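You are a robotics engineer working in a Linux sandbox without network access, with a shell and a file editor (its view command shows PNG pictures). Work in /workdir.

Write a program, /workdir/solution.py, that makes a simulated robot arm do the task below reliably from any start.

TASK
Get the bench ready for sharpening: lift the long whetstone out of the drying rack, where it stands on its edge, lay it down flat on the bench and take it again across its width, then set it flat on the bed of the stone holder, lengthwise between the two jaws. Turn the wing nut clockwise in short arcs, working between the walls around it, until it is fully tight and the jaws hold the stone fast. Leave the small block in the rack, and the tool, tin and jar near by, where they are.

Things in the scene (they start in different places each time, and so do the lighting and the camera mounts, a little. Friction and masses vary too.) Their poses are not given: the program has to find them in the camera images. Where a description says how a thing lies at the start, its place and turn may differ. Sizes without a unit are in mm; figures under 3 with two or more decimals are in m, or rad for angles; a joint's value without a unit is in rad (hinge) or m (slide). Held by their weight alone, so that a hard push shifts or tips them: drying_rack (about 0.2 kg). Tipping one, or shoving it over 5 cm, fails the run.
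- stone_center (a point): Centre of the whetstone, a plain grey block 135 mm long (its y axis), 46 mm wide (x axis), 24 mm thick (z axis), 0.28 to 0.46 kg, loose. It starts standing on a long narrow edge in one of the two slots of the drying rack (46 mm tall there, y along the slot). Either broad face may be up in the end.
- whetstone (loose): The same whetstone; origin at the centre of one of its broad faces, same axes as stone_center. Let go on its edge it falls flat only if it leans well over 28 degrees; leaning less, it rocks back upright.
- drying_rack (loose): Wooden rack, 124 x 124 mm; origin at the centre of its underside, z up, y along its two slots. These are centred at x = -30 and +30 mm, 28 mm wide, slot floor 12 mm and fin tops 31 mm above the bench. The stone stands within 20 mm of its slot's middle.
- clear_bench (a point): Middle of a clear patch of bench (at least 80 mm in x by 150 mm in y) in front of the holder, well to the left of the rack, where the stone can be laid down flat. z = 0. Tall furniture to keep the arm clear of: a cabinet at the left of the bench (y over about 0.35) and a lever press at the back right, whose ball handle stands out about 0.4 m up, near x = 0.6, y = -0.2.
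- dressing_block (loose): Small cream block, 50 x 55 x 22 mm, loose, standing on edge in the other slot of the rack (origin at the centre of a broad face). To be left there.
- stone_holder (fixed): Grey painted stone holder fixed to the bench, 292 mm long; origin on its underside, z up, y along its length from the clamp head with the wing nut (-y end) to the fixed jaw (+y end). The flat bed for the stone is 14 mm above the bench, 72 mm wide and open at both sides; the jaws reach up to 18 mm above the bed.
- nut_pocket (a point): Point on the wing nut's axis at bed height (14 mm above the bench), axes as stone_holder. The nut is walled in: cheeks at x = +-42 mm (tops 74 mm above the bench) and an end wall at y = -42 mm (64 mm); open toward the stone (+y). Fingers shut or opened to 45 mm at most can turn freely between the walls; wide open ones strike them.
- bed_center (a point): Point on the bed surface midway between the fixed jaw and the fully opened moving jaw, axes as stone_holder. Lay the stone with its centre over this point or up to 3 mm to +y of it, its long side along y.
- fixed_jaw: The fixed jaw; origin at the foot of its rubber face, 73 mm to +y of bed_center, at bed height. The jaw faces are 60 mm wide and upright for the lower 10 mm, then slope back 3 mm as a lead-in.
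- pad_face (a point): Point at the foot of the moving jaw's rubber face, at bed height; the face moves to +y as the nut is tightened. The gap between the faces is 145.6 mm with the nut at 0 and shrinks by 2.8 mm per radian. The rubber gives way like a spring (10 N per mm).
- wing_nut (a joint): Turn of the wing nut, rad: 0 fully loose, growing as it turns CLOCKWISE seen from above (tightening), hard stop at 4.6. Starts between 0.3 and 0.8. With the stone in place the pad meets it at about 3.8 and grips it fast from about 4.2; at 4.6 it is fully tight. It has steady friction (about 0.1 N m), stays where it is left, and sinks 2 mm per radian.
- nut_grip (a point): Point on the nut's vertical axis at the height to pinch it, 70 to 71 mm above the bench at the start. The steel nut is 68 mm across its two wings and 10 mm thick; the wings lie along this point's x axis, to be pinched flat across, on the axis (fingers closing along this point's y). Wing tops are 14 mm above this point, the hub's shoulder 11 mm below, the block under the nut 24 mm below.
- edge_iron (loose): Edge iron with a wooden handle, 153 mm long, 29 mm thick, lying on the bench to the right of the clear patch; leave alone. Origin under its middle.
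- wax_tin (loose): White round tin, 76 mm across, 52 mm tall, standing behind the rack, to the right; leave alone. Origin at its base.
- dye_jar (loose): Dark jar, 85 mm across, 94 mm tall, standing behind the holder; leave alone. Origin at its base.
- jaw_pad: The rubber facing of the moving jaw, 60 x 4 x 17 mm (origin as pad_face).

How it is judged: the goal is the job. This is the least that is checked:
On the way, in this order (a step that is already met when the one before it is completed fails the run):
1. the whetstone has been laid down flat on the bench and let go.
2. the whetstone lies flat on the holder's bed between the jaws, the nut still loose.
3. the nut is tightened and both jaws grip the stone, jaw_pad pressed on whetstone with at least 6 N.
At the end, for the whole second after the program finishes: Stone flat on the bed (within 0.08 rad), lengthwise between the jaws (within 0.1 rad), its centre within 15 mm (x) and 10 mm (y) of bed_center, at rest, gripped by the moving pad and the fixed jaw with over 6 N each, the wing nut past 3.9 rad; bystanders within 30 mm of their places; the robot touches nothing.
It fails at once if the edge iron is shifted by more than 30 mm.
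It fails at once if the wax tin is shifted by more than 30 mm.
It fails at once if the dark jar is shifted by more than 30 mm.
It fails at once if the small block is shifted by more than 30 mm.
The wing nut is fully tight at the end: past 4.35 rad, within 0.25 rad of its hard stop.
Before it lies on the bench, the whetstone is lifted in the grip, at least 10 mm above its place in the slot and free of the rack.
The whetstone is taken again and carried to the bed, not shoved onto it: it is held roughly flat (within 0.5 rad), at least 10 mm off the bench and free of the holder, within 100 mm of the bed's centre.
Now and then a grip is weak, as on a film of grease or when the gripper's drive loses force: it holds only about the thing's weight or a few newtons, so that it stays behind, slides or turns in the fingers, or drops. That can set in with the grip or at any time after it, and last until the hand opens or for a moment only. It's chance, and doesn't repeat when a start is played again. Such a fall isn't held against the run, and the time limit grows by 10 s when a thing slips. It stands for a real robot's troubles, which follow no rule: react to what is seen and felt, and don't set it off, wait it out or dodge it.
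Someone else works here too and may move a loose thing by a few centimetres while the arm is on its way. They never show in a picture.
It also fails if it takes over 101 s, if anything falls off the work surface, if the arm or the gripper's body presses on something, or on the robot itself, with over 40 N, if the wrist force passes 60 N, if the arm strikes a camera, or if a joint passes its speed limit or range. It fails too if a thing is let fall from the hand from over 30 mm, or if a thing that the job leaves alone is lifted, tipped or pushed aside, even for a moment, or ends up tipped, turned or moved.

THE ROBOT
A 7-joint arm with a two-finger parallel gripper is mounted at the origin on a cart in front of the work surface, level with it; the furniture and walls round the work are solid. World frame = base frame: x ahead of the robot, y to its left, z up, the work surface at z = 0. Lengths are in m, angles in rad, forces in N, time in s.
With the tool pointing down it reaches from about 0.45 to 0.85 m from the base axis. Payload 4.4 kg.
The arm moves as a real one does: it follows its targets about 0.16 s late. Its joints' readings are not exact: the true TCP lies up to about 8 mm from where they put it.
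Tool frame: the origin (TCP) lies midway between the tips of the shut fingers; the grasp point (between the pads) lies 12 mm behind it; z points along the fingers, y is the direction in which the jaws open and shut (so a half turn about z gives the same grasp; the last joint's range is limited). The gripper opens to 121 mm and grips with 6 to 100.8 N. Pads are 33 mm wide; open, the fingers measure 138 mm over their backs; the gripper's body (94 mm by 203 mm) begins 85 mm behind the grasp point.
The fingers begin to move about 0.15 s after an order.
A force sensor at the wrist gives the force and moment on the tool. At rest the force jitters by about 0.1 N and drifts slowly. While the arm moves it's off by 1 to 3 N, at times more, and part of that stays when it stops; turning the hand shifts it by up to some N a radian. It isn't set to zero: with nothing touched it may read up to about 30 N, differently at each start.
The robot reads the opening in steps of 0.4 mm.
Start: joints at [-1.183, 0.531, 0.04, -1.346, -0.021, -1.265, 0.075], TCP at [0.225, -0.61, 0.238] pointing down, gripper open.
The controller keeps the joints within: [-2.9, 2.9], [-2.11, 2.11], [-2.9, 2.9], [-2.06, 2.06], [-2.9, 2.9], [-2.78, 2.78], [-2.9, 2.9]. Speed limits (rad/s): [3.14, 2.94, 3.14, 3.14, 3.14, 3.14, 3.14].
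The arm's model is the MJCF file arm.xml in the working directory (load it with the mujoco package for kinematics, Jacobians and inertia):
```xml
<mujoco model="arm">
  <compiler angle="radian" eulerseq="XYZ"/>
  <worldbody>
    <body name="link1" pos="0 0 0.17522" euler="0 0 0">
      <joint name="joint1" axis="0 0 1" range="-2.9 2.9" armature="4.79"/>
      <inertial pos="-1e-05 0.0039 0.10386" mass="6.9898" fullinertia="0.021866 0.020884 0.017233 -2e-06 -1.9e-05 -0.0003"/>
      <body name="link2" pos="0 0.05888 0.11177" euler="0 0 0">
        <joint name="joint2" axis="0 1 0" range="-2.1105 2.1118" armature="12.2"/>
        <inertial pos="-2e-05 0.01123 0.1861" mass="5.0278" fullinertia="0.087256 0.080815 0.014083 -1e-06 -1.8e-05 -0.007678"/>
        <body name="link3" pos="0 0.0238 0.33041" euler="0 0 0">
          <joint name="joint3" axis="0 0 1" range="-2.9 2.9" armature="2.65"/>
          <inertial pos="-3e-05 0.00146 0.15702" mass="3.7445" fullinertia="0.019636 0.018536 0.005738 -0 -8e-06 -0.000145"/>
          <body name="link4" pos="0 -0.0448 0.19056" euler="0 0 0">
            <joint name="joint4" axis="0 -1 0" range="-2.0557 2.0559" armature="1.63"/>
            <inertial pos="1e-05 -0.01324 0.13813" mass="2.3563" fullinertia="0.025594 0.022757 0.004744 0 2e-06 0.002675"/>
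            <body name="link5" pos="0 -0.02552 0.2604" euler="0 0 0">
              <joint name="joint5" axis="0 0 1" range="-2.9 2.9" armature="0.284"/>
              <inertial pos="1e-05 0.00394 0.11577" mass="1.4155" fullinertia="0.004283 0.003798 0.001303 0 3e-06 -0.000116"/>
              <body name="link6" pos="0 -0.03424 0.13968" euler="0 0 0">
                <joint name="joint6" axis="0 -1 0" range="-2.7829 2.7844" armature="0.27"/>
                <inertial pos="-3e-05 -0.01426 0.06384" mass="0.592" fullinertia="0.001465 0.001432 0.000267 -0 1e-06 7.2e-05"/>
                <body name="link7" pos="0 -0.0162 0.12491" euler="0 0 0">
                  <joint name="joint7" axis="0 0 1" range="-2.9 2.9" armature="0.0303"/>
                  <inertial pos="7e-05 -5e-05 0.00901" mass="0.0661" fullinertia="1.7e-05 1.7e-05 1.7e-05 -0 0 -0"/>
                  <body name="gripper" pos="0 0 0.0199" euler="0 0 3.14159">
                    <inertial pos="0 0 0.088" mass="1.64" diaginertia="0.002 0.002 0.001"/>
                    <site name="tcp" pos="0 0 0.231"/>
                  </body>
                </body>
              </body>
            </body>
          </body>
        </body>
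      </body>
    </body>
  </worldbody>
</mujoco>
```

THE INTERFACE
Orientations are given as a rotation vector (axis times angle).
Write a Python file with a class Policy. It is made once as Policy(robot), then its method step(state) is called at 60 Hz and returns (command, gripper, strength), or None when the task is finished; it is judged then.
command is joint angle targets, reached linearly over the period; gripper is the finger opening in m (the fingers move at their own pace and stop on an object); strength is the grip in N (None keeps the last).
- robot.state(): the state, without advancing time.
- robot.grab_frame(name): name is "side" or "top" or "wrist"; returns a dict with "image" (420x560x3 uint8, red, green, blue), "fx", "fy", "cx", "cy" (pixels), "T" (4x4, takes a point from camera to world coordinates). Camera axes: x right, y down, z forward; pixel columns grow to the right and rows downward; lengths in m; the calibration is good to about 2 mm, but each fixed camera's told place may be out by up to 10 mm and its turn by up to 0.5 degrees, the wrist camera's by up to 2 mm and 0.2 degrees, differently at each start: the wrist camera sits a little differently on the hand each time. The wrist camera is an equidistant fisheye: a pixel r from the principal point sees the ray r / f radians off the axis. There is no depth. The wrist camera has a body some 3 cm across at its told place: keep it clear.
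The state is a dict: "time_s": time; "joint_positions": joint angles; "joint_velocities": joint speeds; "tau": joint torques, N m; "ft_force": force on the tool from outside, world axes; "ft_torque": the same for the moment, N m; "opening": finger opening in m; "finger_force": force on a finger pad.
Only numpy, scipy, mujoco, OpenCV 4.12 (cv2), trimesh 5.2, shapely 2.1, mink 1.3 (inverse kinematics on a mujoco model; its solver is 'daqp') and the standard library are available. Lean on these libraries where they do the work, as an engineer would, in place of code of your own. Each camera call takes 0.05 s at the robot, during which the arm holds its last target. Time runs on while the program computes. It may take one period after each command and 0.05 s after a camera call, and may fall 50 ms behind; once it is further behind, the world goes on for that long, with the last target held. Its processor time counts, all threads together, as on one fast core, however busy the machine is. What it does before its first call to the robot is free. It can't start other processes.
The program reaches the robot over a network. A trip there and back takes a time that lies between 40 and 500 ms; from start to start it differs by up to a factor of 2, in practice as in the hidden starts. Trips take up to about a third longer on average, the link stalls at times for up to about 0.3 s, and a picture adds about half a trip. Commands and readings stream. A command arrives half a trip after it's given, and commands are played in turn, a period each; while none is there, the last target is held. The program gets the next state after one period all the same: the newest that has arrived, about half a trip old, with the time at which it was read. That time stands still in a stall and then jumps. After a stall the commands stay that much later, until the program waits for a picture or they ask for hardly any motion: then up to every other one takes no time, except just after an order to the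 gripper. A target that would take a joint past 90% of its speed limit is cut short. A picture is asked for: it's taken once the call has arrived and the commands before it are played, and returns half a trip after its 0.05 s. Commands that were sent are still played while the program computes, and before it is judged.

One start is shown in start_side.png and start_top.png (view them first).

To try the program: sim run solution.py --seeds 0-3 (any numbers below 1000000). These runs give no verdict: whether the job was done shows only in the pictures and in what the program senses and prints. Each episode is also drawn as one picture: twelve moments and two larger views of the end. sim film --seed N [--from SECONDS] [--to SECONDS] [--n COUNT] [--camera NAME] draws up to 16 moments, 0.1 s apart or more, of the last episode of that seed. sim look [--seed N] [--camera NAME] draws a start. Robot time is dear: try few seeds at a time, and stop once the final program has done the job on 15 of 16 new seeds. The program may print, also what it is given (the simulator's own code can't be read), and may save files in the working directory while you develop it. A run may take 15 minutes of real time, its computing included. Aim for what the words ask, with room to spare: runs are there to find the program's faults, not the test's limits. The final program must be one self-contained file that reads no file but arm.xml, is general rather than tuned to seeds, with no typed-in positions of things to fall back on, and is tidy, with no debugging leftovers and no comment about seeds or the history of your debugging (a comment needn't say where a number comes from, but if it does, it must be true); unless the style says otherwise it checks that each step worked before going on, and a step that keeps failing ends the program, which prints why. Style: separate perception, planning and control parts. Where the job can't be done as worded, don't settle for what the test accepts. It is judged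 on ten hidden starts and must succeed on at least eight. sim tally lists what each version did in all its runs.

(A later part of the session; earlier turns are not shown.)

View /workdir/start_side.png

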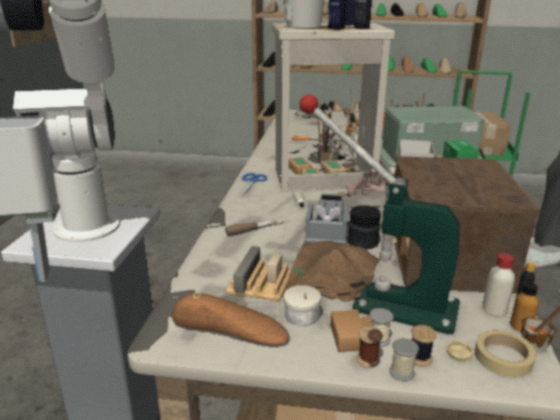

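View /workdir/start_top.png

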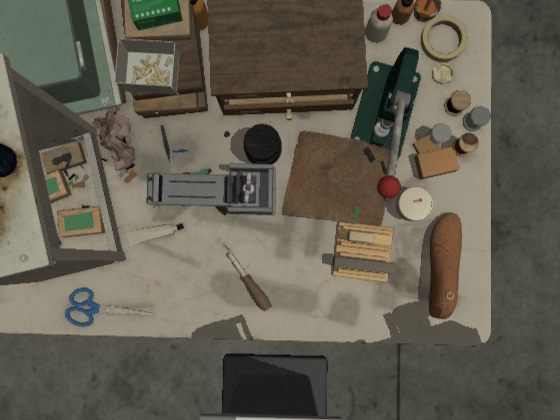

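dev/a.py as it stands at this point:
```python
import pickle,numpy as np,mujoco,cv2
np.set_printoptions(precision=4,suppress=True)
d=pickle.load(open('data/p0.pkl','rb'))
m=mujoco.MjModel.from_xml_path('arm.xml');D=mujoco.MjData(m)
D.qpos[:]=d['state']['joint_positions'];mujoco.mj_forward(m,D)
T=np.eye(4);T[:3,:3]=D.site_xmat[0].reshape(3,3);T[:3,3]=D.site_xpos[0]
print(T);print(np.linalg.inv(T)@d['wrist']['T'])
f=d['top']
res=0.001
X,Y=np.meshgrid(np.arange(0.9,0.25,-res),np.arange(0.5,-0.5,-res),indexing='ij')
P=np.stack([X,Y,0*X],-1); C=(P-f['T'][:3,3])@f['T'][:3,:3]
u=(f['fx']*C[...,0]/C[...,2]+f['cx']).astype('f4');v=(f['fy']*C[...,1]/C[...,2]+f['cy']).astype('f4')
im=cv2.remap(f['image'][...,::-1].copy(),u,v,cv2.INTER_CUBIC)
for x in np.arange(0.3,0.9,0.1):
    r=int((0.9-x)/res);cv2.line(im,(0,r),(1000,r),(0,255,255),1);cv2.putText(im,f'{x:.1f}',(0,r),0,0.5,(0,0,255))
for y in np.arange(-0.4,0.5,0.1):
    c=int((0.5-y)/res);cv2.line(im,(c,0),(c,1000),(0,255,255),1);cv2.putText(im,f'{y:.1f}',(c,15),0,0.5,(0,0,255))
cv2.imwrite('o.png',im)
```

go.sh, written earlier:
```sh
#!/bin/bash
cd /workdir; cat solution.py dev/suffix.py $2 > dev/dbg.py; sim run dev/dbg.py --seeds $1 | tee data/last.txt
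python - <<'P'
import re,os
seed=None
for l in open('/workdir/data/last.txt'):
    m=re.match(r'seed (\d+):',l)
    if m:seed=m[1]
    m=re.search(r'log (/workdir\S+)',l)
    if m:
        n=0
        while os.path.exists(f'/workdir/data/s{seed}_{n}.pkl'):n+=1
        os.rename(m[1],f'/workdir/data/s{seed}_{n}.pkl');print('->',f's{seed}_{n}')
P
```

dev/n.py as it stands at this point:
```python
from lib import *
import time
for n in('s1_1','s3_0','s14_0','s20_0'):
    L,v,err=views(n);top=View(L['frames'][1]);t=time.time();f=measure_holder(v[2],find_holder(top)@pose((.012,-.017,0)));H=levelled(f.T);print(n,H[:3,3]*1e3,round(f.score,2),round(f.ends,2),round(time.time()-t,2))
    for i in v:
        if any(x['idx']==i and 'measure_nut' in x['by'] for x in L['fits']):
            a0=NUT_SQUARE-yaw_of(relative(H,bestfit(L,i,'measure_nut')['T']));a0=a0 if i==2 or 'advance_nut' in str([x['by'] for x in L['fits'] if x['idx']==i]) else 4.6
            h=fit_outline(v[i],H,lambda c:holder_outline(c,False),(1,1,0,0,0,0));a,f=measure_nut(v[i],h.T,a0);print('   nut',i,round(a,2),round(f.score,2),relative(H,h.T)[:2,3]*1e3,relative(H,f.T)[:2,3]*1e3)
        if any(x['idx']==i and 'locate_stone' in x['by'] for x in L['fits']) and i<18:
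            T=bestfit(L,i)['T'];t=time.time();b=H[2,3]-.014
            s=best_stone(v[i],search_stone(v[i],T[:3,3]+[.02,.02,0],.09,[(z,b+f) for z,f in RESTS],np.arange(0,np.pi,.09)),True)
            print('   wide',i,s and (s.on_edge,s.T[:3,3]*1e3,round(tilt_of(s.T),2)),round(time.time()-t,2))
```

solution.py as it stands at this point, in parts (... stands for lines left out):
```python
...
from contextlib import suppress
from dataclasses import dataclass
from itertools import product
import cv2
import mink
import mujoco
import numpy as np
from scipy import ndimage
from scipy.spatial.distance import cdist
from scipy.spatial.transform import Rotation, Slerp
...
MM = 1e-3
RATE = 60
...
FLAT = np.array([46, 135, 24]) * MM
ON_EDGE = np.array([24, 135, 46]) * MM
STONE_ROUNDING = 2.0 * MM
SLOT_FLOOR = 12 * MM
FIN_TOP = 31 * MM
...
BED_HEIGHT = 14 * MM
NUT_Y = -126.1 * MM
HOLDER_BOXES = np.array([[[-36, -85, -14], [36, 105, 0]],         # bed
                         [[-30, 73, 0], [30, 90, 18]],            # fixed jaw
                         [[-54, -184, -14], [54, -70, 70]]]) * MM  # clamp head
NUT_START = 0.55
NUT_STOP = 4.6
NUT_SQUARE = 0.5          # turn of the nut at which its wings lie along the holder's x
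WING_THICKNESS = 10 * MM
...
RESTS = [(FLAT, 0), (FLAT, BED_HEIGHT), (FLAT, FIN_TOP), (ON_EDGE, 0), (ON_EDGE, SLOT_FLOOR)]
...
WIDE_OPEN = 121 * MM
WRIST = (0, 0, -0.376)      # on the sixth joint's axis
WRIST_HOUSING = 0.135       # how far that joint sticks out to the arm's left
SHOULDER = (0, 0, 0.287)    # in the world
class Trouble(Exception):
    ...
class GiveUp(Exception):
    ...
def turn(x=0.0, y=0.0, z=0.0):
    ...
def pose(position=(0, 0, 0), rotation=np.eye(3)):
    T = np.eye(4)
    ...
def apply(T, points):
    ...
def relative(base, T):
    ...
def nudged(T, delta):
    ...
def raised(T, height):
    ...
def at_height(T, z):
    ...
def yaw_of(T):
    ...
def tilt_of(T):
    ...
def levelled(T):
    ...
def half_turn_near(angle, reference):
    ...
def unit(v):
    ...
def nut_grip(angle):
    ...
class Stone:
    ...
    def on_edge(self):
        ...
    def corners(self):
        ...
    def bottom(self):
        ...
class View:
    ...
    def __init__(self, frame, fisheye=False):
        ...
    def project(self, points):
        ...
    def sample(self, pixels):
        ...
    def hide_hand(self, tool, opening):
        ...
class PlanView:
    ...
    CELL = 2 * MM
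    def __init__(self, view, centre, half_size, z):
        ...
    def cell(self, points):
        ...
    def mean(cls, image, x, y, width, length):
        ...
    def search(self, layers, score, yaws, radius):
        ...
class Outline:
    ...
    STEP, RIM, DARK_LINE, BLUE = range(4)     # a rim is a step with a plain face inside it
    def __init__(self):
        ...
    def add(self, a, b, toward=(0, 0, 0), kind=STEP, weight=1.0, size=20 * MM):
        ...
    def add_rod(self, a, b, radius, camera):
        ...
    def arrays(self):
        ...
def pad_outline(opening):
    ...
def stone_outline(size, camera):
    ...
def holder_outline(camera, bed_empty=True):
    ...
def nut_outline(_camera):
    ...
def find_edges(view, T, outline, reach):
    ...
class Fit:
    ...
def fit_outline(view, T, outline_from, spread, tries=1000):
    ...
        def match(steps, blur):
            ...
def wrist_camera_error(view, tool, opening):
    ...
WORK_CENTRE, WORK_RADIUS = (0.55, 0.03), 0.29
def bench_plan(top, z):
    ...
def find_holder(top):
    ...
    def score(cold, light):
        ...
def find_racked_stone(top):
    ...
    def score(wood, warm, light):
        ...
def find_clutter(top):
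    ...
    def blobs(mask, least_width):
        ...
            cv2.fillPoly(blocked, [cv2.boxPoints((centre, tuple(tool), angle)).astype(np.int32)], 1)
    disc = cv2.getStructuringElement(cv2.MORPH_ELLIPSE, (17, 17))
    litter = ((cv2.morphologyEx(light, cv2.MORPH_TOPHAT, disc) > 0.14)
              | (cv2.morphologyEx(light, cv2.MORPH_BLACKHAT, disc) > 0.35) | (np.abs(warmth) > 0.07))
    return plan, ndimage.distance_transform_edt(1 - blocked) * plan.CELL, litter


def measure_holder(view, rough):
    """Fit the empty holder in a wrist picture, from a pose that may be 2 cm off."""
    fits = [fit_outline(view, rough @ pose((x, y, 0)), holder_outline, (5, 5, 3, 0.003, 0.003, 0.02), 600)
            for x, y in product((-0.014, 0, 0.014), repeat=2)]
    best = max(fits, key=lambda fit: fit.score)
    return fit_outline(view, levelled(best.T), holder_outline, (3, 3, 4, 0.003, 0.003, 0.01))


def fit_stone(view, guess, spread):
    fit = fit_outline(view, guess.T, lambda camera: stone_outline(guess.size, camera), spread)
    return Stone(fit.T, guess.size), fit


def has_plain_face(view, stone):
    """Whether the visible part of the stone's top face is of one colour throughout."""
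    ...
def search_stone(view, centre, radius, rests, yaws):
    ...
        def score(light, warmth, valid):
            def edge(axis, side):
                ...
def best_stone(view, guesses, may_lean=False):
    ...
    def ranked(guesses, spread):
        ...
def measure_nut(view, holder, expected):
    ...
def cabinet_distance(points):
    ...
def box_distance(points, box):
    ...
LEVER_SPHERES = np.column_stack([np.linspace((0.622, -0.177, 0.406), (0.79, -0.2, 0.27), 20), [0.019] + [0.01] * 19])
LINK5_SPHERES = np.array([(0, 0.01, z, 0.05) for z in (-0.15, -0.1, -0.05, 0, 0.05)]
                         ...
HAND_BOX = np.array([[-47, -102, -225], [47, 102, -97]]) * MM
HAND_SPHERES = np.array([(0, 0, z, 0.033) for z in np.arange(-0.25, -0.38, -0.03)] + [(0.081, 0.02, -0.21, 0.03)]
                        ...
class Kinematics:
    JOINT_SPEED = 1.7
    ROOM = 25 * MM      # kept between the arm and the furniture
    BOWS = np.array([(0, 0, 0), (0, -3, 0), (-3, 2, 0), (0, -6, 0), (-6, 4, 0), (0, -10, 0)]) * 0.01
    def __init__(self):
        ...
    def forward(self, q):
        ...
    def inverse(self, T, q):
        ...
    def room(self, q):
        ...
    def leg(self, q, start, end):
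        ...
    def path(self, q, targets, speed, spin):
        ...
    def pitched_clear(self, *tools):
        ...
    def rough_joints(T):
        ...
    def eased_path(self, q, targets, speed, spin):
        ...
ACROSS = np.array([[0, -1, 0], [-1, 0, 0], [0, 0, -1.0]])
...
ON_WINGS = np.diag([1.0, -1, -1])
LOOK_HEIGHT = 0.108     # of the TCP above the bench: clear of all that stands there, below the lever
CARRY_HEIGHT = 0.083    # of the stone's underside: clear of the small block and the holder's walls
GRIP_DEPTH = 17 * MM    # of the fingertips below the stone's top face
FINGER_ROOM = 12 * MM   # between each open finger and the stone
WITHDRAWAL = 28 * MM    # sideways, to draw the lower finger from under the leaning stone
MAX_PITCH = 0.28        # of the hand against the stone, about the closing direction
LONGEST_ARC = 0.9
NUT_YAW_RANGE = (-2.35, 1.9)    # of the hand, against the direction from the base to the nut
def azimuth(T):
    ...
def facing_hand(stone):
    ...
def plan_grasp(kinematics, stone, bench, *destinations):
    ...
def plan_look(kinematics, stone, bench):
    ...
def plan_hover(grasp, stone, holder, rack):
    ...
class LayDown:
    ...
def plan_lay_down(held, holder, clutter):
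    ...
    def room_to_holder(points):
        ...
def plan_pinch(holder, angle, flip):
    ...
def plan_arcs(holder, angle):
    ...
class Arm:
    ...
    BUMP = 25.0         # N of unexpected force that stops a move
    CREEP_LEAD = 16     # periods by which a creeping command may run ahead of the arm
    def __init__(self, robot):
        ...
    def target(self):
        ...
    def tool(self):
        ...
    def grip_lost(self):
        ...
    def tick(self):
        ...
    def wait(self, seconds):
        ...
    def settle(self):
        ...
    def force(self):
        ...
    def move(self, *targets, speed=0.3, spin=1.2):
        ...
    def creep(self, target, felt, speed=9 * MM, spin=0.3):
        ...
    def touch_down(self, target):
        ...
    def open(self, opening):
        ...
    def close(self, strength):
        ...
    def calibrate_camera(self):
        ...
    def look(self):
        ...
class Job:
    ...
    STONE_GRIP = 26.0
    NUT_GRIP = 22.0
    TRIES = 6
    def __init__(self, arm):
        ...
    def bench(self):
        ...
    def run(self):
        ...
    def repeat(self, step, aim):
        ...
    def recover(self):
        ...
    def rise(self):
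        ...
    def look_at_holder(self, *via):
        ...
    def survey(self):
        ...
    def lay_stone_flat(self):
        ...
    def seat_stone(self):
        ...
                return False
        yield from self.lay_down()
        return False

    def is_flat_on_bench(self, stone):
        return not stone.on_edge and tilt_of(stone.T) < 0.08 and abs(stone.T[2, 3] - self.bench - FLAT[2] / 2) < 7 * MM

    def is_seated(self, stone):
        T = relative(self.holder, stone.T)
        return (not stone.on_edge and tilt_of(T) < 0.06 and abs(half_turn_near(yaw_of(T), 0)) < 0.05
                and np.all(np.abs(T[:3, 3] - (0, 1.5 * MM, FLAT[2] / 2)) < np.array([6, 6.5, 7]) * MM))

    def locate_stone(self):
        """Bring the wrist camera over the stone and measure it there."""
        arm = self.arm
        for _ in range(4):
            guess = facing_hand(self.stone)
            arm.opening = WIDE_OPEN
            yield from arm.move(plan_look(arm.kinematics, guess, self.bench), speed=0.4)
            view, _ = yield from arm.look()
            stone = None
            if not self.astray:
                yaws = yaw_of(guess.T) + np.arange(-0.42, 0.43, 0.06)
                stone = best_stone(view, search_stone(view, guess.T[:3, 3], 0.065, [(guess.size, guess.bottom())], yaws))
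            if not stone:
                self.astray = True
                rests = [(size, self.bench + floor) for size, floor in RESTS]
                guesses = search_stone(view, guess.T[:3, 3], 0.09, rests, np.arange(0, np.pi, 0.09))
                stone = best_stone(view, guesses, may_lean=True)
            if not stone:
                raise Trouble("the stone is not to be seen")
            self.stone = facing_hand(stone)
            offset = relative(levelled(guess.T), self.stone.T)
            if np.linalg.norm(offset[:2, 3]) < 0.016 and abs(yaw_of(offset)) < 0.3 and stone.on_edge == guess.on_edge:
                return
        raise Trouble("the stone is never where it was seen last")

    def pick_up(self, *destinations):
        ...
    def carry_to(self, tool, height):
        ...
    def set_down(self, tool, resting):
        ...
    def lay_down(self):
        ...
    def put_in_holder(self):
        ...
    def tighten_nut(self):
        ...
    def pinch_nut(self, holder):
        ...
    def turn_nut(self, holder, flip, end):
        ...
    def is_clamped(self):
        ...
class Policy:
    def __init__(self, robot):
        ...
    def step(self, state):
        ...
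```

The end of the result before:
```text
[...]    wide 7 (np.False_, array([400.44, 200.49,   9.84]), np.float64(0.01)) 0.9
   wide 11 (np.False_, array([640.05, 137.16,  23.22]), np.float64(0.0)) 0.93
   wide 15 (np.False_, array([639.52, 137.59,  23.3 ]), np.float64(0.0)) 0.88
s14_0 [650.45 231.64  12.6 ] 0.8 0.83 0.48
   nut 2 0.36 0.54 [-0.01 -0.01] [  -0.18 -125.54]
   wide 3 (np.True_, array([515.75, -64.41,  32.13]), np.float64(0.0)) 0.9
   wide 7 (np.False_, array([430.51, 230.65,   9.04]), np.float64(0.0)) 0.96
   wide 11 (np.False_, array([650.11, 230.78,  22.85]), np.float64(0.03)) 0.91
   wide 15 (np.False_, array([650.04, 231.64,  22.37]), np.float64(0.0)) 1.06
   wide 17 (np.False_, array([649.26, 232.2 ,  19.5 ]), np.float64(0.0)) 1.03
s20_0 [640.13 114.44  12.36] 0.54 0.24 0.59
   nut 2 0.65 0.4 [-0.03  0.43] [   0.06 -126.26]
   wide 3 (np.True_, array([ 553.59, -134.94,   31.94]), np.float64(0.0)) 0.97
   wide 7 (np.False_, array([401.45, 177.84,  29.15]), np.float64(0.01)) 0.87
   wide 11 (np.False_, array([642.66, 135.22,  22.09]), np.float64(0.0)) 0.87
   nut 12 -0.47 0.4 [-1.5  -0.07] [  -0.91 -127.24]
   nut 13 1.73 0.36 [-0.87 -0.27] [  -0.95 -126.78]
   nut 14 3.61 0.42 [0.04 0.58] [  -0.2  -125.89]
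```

```bash
cd /workdir; python - <<'E'
s=open('solution.py').read()
a=s.index("def measure_holder");b=s.index("def fit_stone")
s=s[:a]+'''def measure_holder(view, rough):
    """Fit the empty holder in a wrist picture, from a pose that may be 3 cm off: first across, then along."""
    T = rough
    for shifts in ([(x, 0, 0) for x in (-0.018, 0, 0.018)], [(0, y, 0) for y in np.linspace(-0.036, 0.036, 7)]):
        fits = [fit_outline(view, T @ pose(shift), holder_outline, (5, 4, 2, 0, 0, 0.02), 300) for shift in shifts]
        T = at_height(max(fits, key=lambda fit: fit.score + fit.ends).T, rough[2, 3])
    return fit_outline(view, T, holder_outline, (3, 3, 4, 0.003, 0.003, 0.01))


'''+s[b:]
s=s.replace('''                guesses = search_stone(view, guess.T[:3, 3], 0.09, rests, np.arange(0, np.pi, 0.09))
                stone = best_stone(view, guesses, may_lean=True)
''','''                guesses = search_stone(view, guess.T[:3, 3], 0.09, rests, np.arange(0, np.pi, 0.09))
                stone = best_stone(view, filter(self.is_supported, guesses), may_lean=True)
''')
s=s.replace('''    def is_seated(self''','''    def is_supported(self, stone):
        """Whether there is something under the stone to hold it at its height."""
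        height, centre = stone.bottom() - self.bench, stone.T[:3, 3]
        in_rack = np.linalg.norm(centre[:2] - self.rack[:2]) < 0.11
        on_bed = box_distance(relative(self.holder, stone.T)[:2, 3], HOLDER_BOXES[0][:, :2]) < 15 * MM
        return in_rack or abs(height - on_bed * BED_HEIGHT) < 8 * MM

    def is_seated(self''')
s=s.replace("if np.linalg.norm(offset[:2, 3]) < 0.016 and","if np.all(np.abs(offset[:2, 3]) < (0.018, 0.012)) and")
open('solution.py','w').write(s)
s=open('dev/n.py').read()
s=s[:s.index("    for i in v:")].replace("t=time.time();f=","\n    for d in((.012,-.017,0),(-.02,.02,0),(0,0,0)):t=time.time();f=").replace("@pose((.012,-.017,0))","@pose(d)")
open('dev/n2.py','w').write(s)
E
python dev/n2.py; dev/go.sh 2-4; python dev/rep.py s2_0 s3_1 s4_0
```

```text
s1_1 [645.46 220.4   12.95] 0.82 0.85 0.51
s1_1 [645.46 220.4   12.95] 0.82 0.85 0.49
s1_1 [645.46 220.4   12.95] 0.82 0.85 0.53
s3_0 [639.68 138.12  12.63] 0.83 0.88 0.51
s3_0 [639.68 138.12  12.63] 0.83 0.88 0.5
s3_0 [639.68 138.12  12.63] 0.83 0.88 0.5
s14_0 [650.46 231.6   12.54] 0.8 0.84 0.5
s14_0 [650.45 231.6   12.54] 0.8 0.84 0.55
s14_0 [650.46 231.6   12.55] 0.8 0.84 0.49
s20_0 [642.84 136.15  13.34] 0.77 0.67 0.51
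s20_0 [642.84 136.16  13.34] 0.77 0.67 0.5
s20_0 [642.84 136.15  13.35] 0.77 0.67 0.49
seed 2: ran (57.51 s, 0.72 s of it while the program computed)
  peaks (forces smoothed over 0.04 s; joint_speed as a share of its limit): {'wrist_N': 15.99, 'joint_speed': 0.54}
  printed:
    log /workdir/data/run_218631117_2593.pkl
    Done: the stone is clamped, with the nut at 4.59 rad.
seed 3: ran (59.04 s, 0.75 s of it while the program computed)
  peaks (forces smoothed over 0.04 s; joint_speed as a share of its limit): {'wrist_N': 16.43, 'joint_speed': 0.54}
  printed:
    log /workdir/data/run_218629570_2594.pkl
    Done: the stone is clamped, with the nut at 4.59 rad.
seed 4: ran (55.75 s, 0.51 s of it while the program computed)
  peaks (forces smoothed over 0.04 s; joint_speed as a share of its limit): {'wrist_N': 14.74, 'joint_speed': 0.54}
  printed:
    log /workdir/data/run_218631072_2596.pkl
    Done: the stone is clamped, with the nut at 4.64 rad.
seed 2 drawn, picture: /workdir/pics/film_10_2.png
seed 3 drawn, picture: /workdir/pics/film_10_3.png
seed 4 drawn, picture: /workdir/pics/film_10_4.png
3 run
-> s2_0
-> s3_1
-> s4_0
== s2_0 cam err [-1.3  0.1  0.6]
  0.00   [0] wrist_ca 0.81 0.81 [ 224.8 -608.5  237.4] -1.217 t0.00 d [-1.3  0.1  0.6]
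  3.48   [2] measure_ 0.84 0.84 [643.5 124.8  12.8] -0.322 t0.00 d [-0.   0.  -1.2]
  5.12   [3] stone 0.67 0.70 [ 548.1 -174.2   32.7] -0.261 t0.00 d [ 0.7  0.1 -1.1]
  6.41   [4] stone 0.78 0.81 [ 548.4 -174.    32.7] -0.262 t0.00 d [0.2 0.3 0. ]
  8.45 close 0.023854999999999998 tcp [ 548.5 -174.    40. ] yaw -1.832 dF [-1.1  0.8 -5.3]
  9.28 lay_down
 14.55 creep True tcp [438.2 201.4  29.5] yaw -1.583 dF [ 5.1  1.8 17.6]
 18.04   [5] stone 0.62 0.70 [448.3 201.1   9.7] -0.115 t0.01 d [ 0.3  1.  -1. ]
 18.84   [6] stone 0.66 0.77 [448.3 201.2   9.2] -0.115 t0.01 d [-0.   2.1 -0.1]
 20.43   [7] stone 0.62 0.73 [448.1 201.6   9.2] -0.116 t0.01 d [-0.2  0.4  0. ]
 22.42 close 0.045875 tcp [448.2 201.7   4.9] yaw -1.687 dF [-0.4 -0.9 -4.9]
 23.41 put_in_holder
 25.06   [8] stone 0.66 0.72 [643.8 126.4  59.4] -0.322 t0.00 d [-0.2  0.2 -0.5]
 28.62 creep True tcp [644.  126.2  19. ] yaw -1.892 dF [-5.6  0.9 18.9]
 30.55   [9] stone 0.68 0.77 [643.4 125.5  22.6] -0.320 t0.00 d [-0.4  1.2 -2.1]
 30.95 tighten_nut
 32.48   [10] tighten_ 0.64 0.57 [642.5 125.2  12.8] -0.322 t0.00 d [-1.1  0.1  0. ]
 32.48   [10] nut 0.55 0.55 [602.6   5.9  69.3] -0.153 t0.00 d [-0.1  0.4  0. ]
 34.91 close 0.009909 tcp [602.7   5.9  65.8] yaw -0.153 dF [0.5 1.1 7.8]
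 37.80 close 0.009909 tcp [603.6   6.3  63.8] yaw -1.006 dF [11.6  6.8 -6.8]
 40.53 tighten_nut
 42.96   [11] tighten_ 0.80 0.79 [643.6 124.7  12.8] -0.322 t0.00 d [ 0.  -0.1  0. ]
 42.96   [11] nut 0.62 0.59 [603.7   5.7  66.3] -1.876 t0.00 d [-0.6 -0.2  0. ]
 45.47 close 0.009909 tcp [604.    5.2  62.3] yaw 1.266 dF [ 1.6 -2.5 -4.3]
 48.27 close 0.009909 tcp [604.1   5.5  60.5] yaw 0.417 dF [-3.8  8.   6. ]
 51.04 close 0.009909 tcp [604.7   5.4  58.8] yaw -0.431 dF [ 0.6 -2.6  5.8]
 53.64 creep True tcp [604.2   5.3  57.2] yaw -1.291 dF [ 2.2 -3.7 -0.6]
 54.73 is_clamped
 55.78   [12] stone 0.65 0.72 [644.4 128.9  24. ] -0.322 t0.01 d [-0.1  1.6  1.4]
 55.78   [12] nut 0.72 0.73 [604.3   5.4  61.1] 1.870 t0.00 d [ 0.2 -0.7  0. ]
== s3_1 cam err [ 0.1 -0.3 -0.4]
  0.00   [0] wrist_ca 0.81 0.81 [ 225.7 -609.7  238.4] -1.217 t0.00 d [ 0.1 -0.3 -0.4]
  3.38   [2] measure_ 0.83 0.87 [639.7 138.2  12.9] -0.096 t0.00 d [-0.   0.1 -1.1]
  5.09   [3] stone 0.69 0.71 [ 562.6 -187.2   32.3] -0.223 t0.00 d [-0.6  0.3 -1.6]
  6.48   [4] stone 0.74 0.71 [ 562.6 -187.1   32.3] -0.219 t0.00 d [-0.1  0.1 -0. ]
  8.70 close 0.023854999999999998 tcp [ 562.6 -187.    40.2] yaw -1.789 dF [ 0.7  0.4 -5.5]
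  9.56 lay_down
 15.62 creep True tcp [409.8 215.3  30. ] yaw -1.889 dF [ 5.  -0.8 18.5]
 19.19   [5] stone 0.68 0.65 [417.2 211.5   9.8] -0.476 t0.01 d [ 0.8  2.2 -1.1]
 20.03   [6] stone 0.72 0.67 [417.2 211.5  10. ] -0.478 t0.00 d [-0.   2.1  0.6]
 21.57   [7] stone 0.75 0.83 [416.5 212.4  10. ] -0.477 t0.00 d [-1.   0.5  0. ]
 23.72 close 0.045875 tcp [416.6 212.5   6.1] yaw -2.047 dF [-0.   0.6 -5.8]
 24.62 put_in_holder
 26.42   [8] stone 0.72 0.80 [639.  140.2  58.5] -0.096 t0.00 d [-0.2  0.4 -1.5]
 29.82 creep True tcp [640.  139.6  20.8] yaw -1.666 dF [-4.3 -0.2 19.4]
 31.79   [9] stone 0.68 0.53 [640.2 138.6  23.5] -0.098 t0.00 d [-1.5  1.  -1.3]
 32.12 tighten_nut
 33.67   [10] tighten_ 0.63 0.63 [638.8 138.7  12.9] -0.096 t0.00 d [-1.   0.5  0. ]
 33.67   [10] nut 0.60 0.62 [626.3  13.2  69.4] -0.245 t0.00 d [-0.4 -0.1  0. ]
 36.13 close 0.009909 tcp [626.7  13.   65.3] yaw -0.245 dF [-0.5 -2.2  1.9]
 39.10 close 0.009909 tcp [626.9  13.7  63.3] yaw -1.035 dF [ 9.8  5.7 -6.1]
 41.81 tighten_nut
 44.23   [11] tighten_ 0.56 0.61 [639.1 137.6  12.9] -0.096 t0.00 d [-0.6 -0.7  0. ]
 44.23   [11] nut 0.59 0.61 [627.4  11.7  66. ] -1.826 t0.00 d [0.2 0.5 0. ]
 46.70 close 0.009909 tcp [627.4  12.   62.1] yaw 1.316 dF [ 4.2 -1.2 -3.3]
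 49.50 close 0.009909 tcp [627.5  12.6  60.2] yaw 0.525 dF [-5.1 10.5  2.5]
 52.31 close 0.009909 tcp [627.8  12.7  58.6] yaw -0.264 dF [4.2 7.5 2.3]
 55.13 creep True tcp [627.5  12.6  57.2] yaw -1.067 dF [-4.6  1.4 13.9]
 56.25 is_clamped
 57.31   [12] stone 0.65 0.64 [640.4 142.8  22.8] -0.098 t0.01 d [-0.2  2.2 -0.8]
 57.31   [12] nut 0.60 0.63 [628.2  13.1  61.3] 2.098 t0.00 d [ 0.1 -0.7  0. ]
== s4_0 cam err [ 0.4 -0.2  1.6]
  0.00   [0] wrist_ca 0.80 0.80 [ 225.6 -610.   236.4] -1.217 t0.00 d [ 0.4 -0.2  1.6]
  3.32   [2] measure_ 0.82 0.86 [659.1 171.5  12. ] -0.323 t0.00 d [-0.  0. -2.]
  5.03   [3] stone 0.59 0.67 [ 497.5 -164.6   32.8] -0.389 t0.00 d [ 0.9  0.4 -0.2]
  6.47   [4] stone 0.79 0.80 [ 497.7 -163.8   32.8] -0.390 t0.00 d [-0.1  0.8  0. ]
  8.42 close 0.023854999999999998 tcp [ 497.8 -163.8   38.9] yaw -1.960 dF [-0.4  0.9 -5.9]
  9.25 lay_down
 14.24 creep True tcp [419.  177.6  27.8] yaw -1.371 dF [ 5.7  0.8 18.4]
 17.75   [5] stone 0.61 0.43 [428.6 178.4  11.9] 0.204 t0.00 d [ 0.3 -1.3  1.9]
 18.52   [6] stone 0.67 0.61 [428.3 179.8  11.9] 0.201 t0.01 d [-0.1  1.4  0. ]
 19.93   [7] stone 0.63 0.73 [427.5 180.   11.9] 0.203 t0.01 d [-0.7  0.3  0. ]
 21.87 close 0.045875 tcp [427.7 180.1   7.4] yaw -1.368 dF [ 0.8 -0.4 -6. ]
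 22.76 put_in_holder
 24.54   [8] stone 0.64 0.85 [659.1 173.1  58.2] -0.323 t0.01 d [-0.1  0.3 -1. ]
 27.48 creep True tcp [659.6 172.9  21.4] yaw -1.894 dF [-4.8  0.8 18.6]
 29.36   [9] stone 0.59 0.52 [659.3 172.3  23.4] -0.321 t0.00 d [-0.1 -2.7 -0.6]
 29.61 tighten_nut
 31.15   [10] tighten_ 0.68 0.70 [658.5 172.7  12. ] -0.323 t0.00 d [-0.9  1.   0. ]
 31.15   [10] nut 0.60 0.57 [618.4  53.2  68.5] -0.253 t0.00 d [-0.1  0.   0. ]
 33.38 close 0.009909 tcp [618.4  52.8  64.9] yaw -0.253 dF [-2.6 -7.7  0.1]
 36.26 close 0.009909 tcp [618.5  53.   63. ] yaw -1.087 dF [ 3.5  2.  -1.9]
 39.06 tighten_nut
 41.48   [11] tighten_ 0.72 0.74 [657.8 171.2  12. ] -0.323 t0.00 d [-1.1 -0.7  0. ]
 41.48   [11] nut 0.59 0.57 [618.   52.   65.4] -1.888 t0.00 d [-0.4  0.1  0. ]
 43.78 close 0.009909 tcp [618.4  51.7  61.6] yaw 1.254 dF [ 7.8 -0.8 -0. ]
 46.48 close 0.009909 tcp [618.   52.1  59.5] yaw 0.408 dF [ 0.5 -4.  -5.8]
 49.49 close 0.009909 tcp [618.8  52.4  58. ] yaw -0.437 dF [ 5.4 14.   0.2]
 52.05 creep True tcp [618.6  52.5  56.4] yaw -1.295 dF [-3.5 -1.2  6.4]
 53.12 is_clamped
 54.15   [12] stone 0.65 0.44 [659.8 173.9  25.5] -0.324 t0.00 d [-0.  -0.3  2.1]
 54.15   [12] nut 0.58 0.58 [618.9  52.2  60.4] 1.823 t0.00 d [0.3 0.1 0. ]
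```

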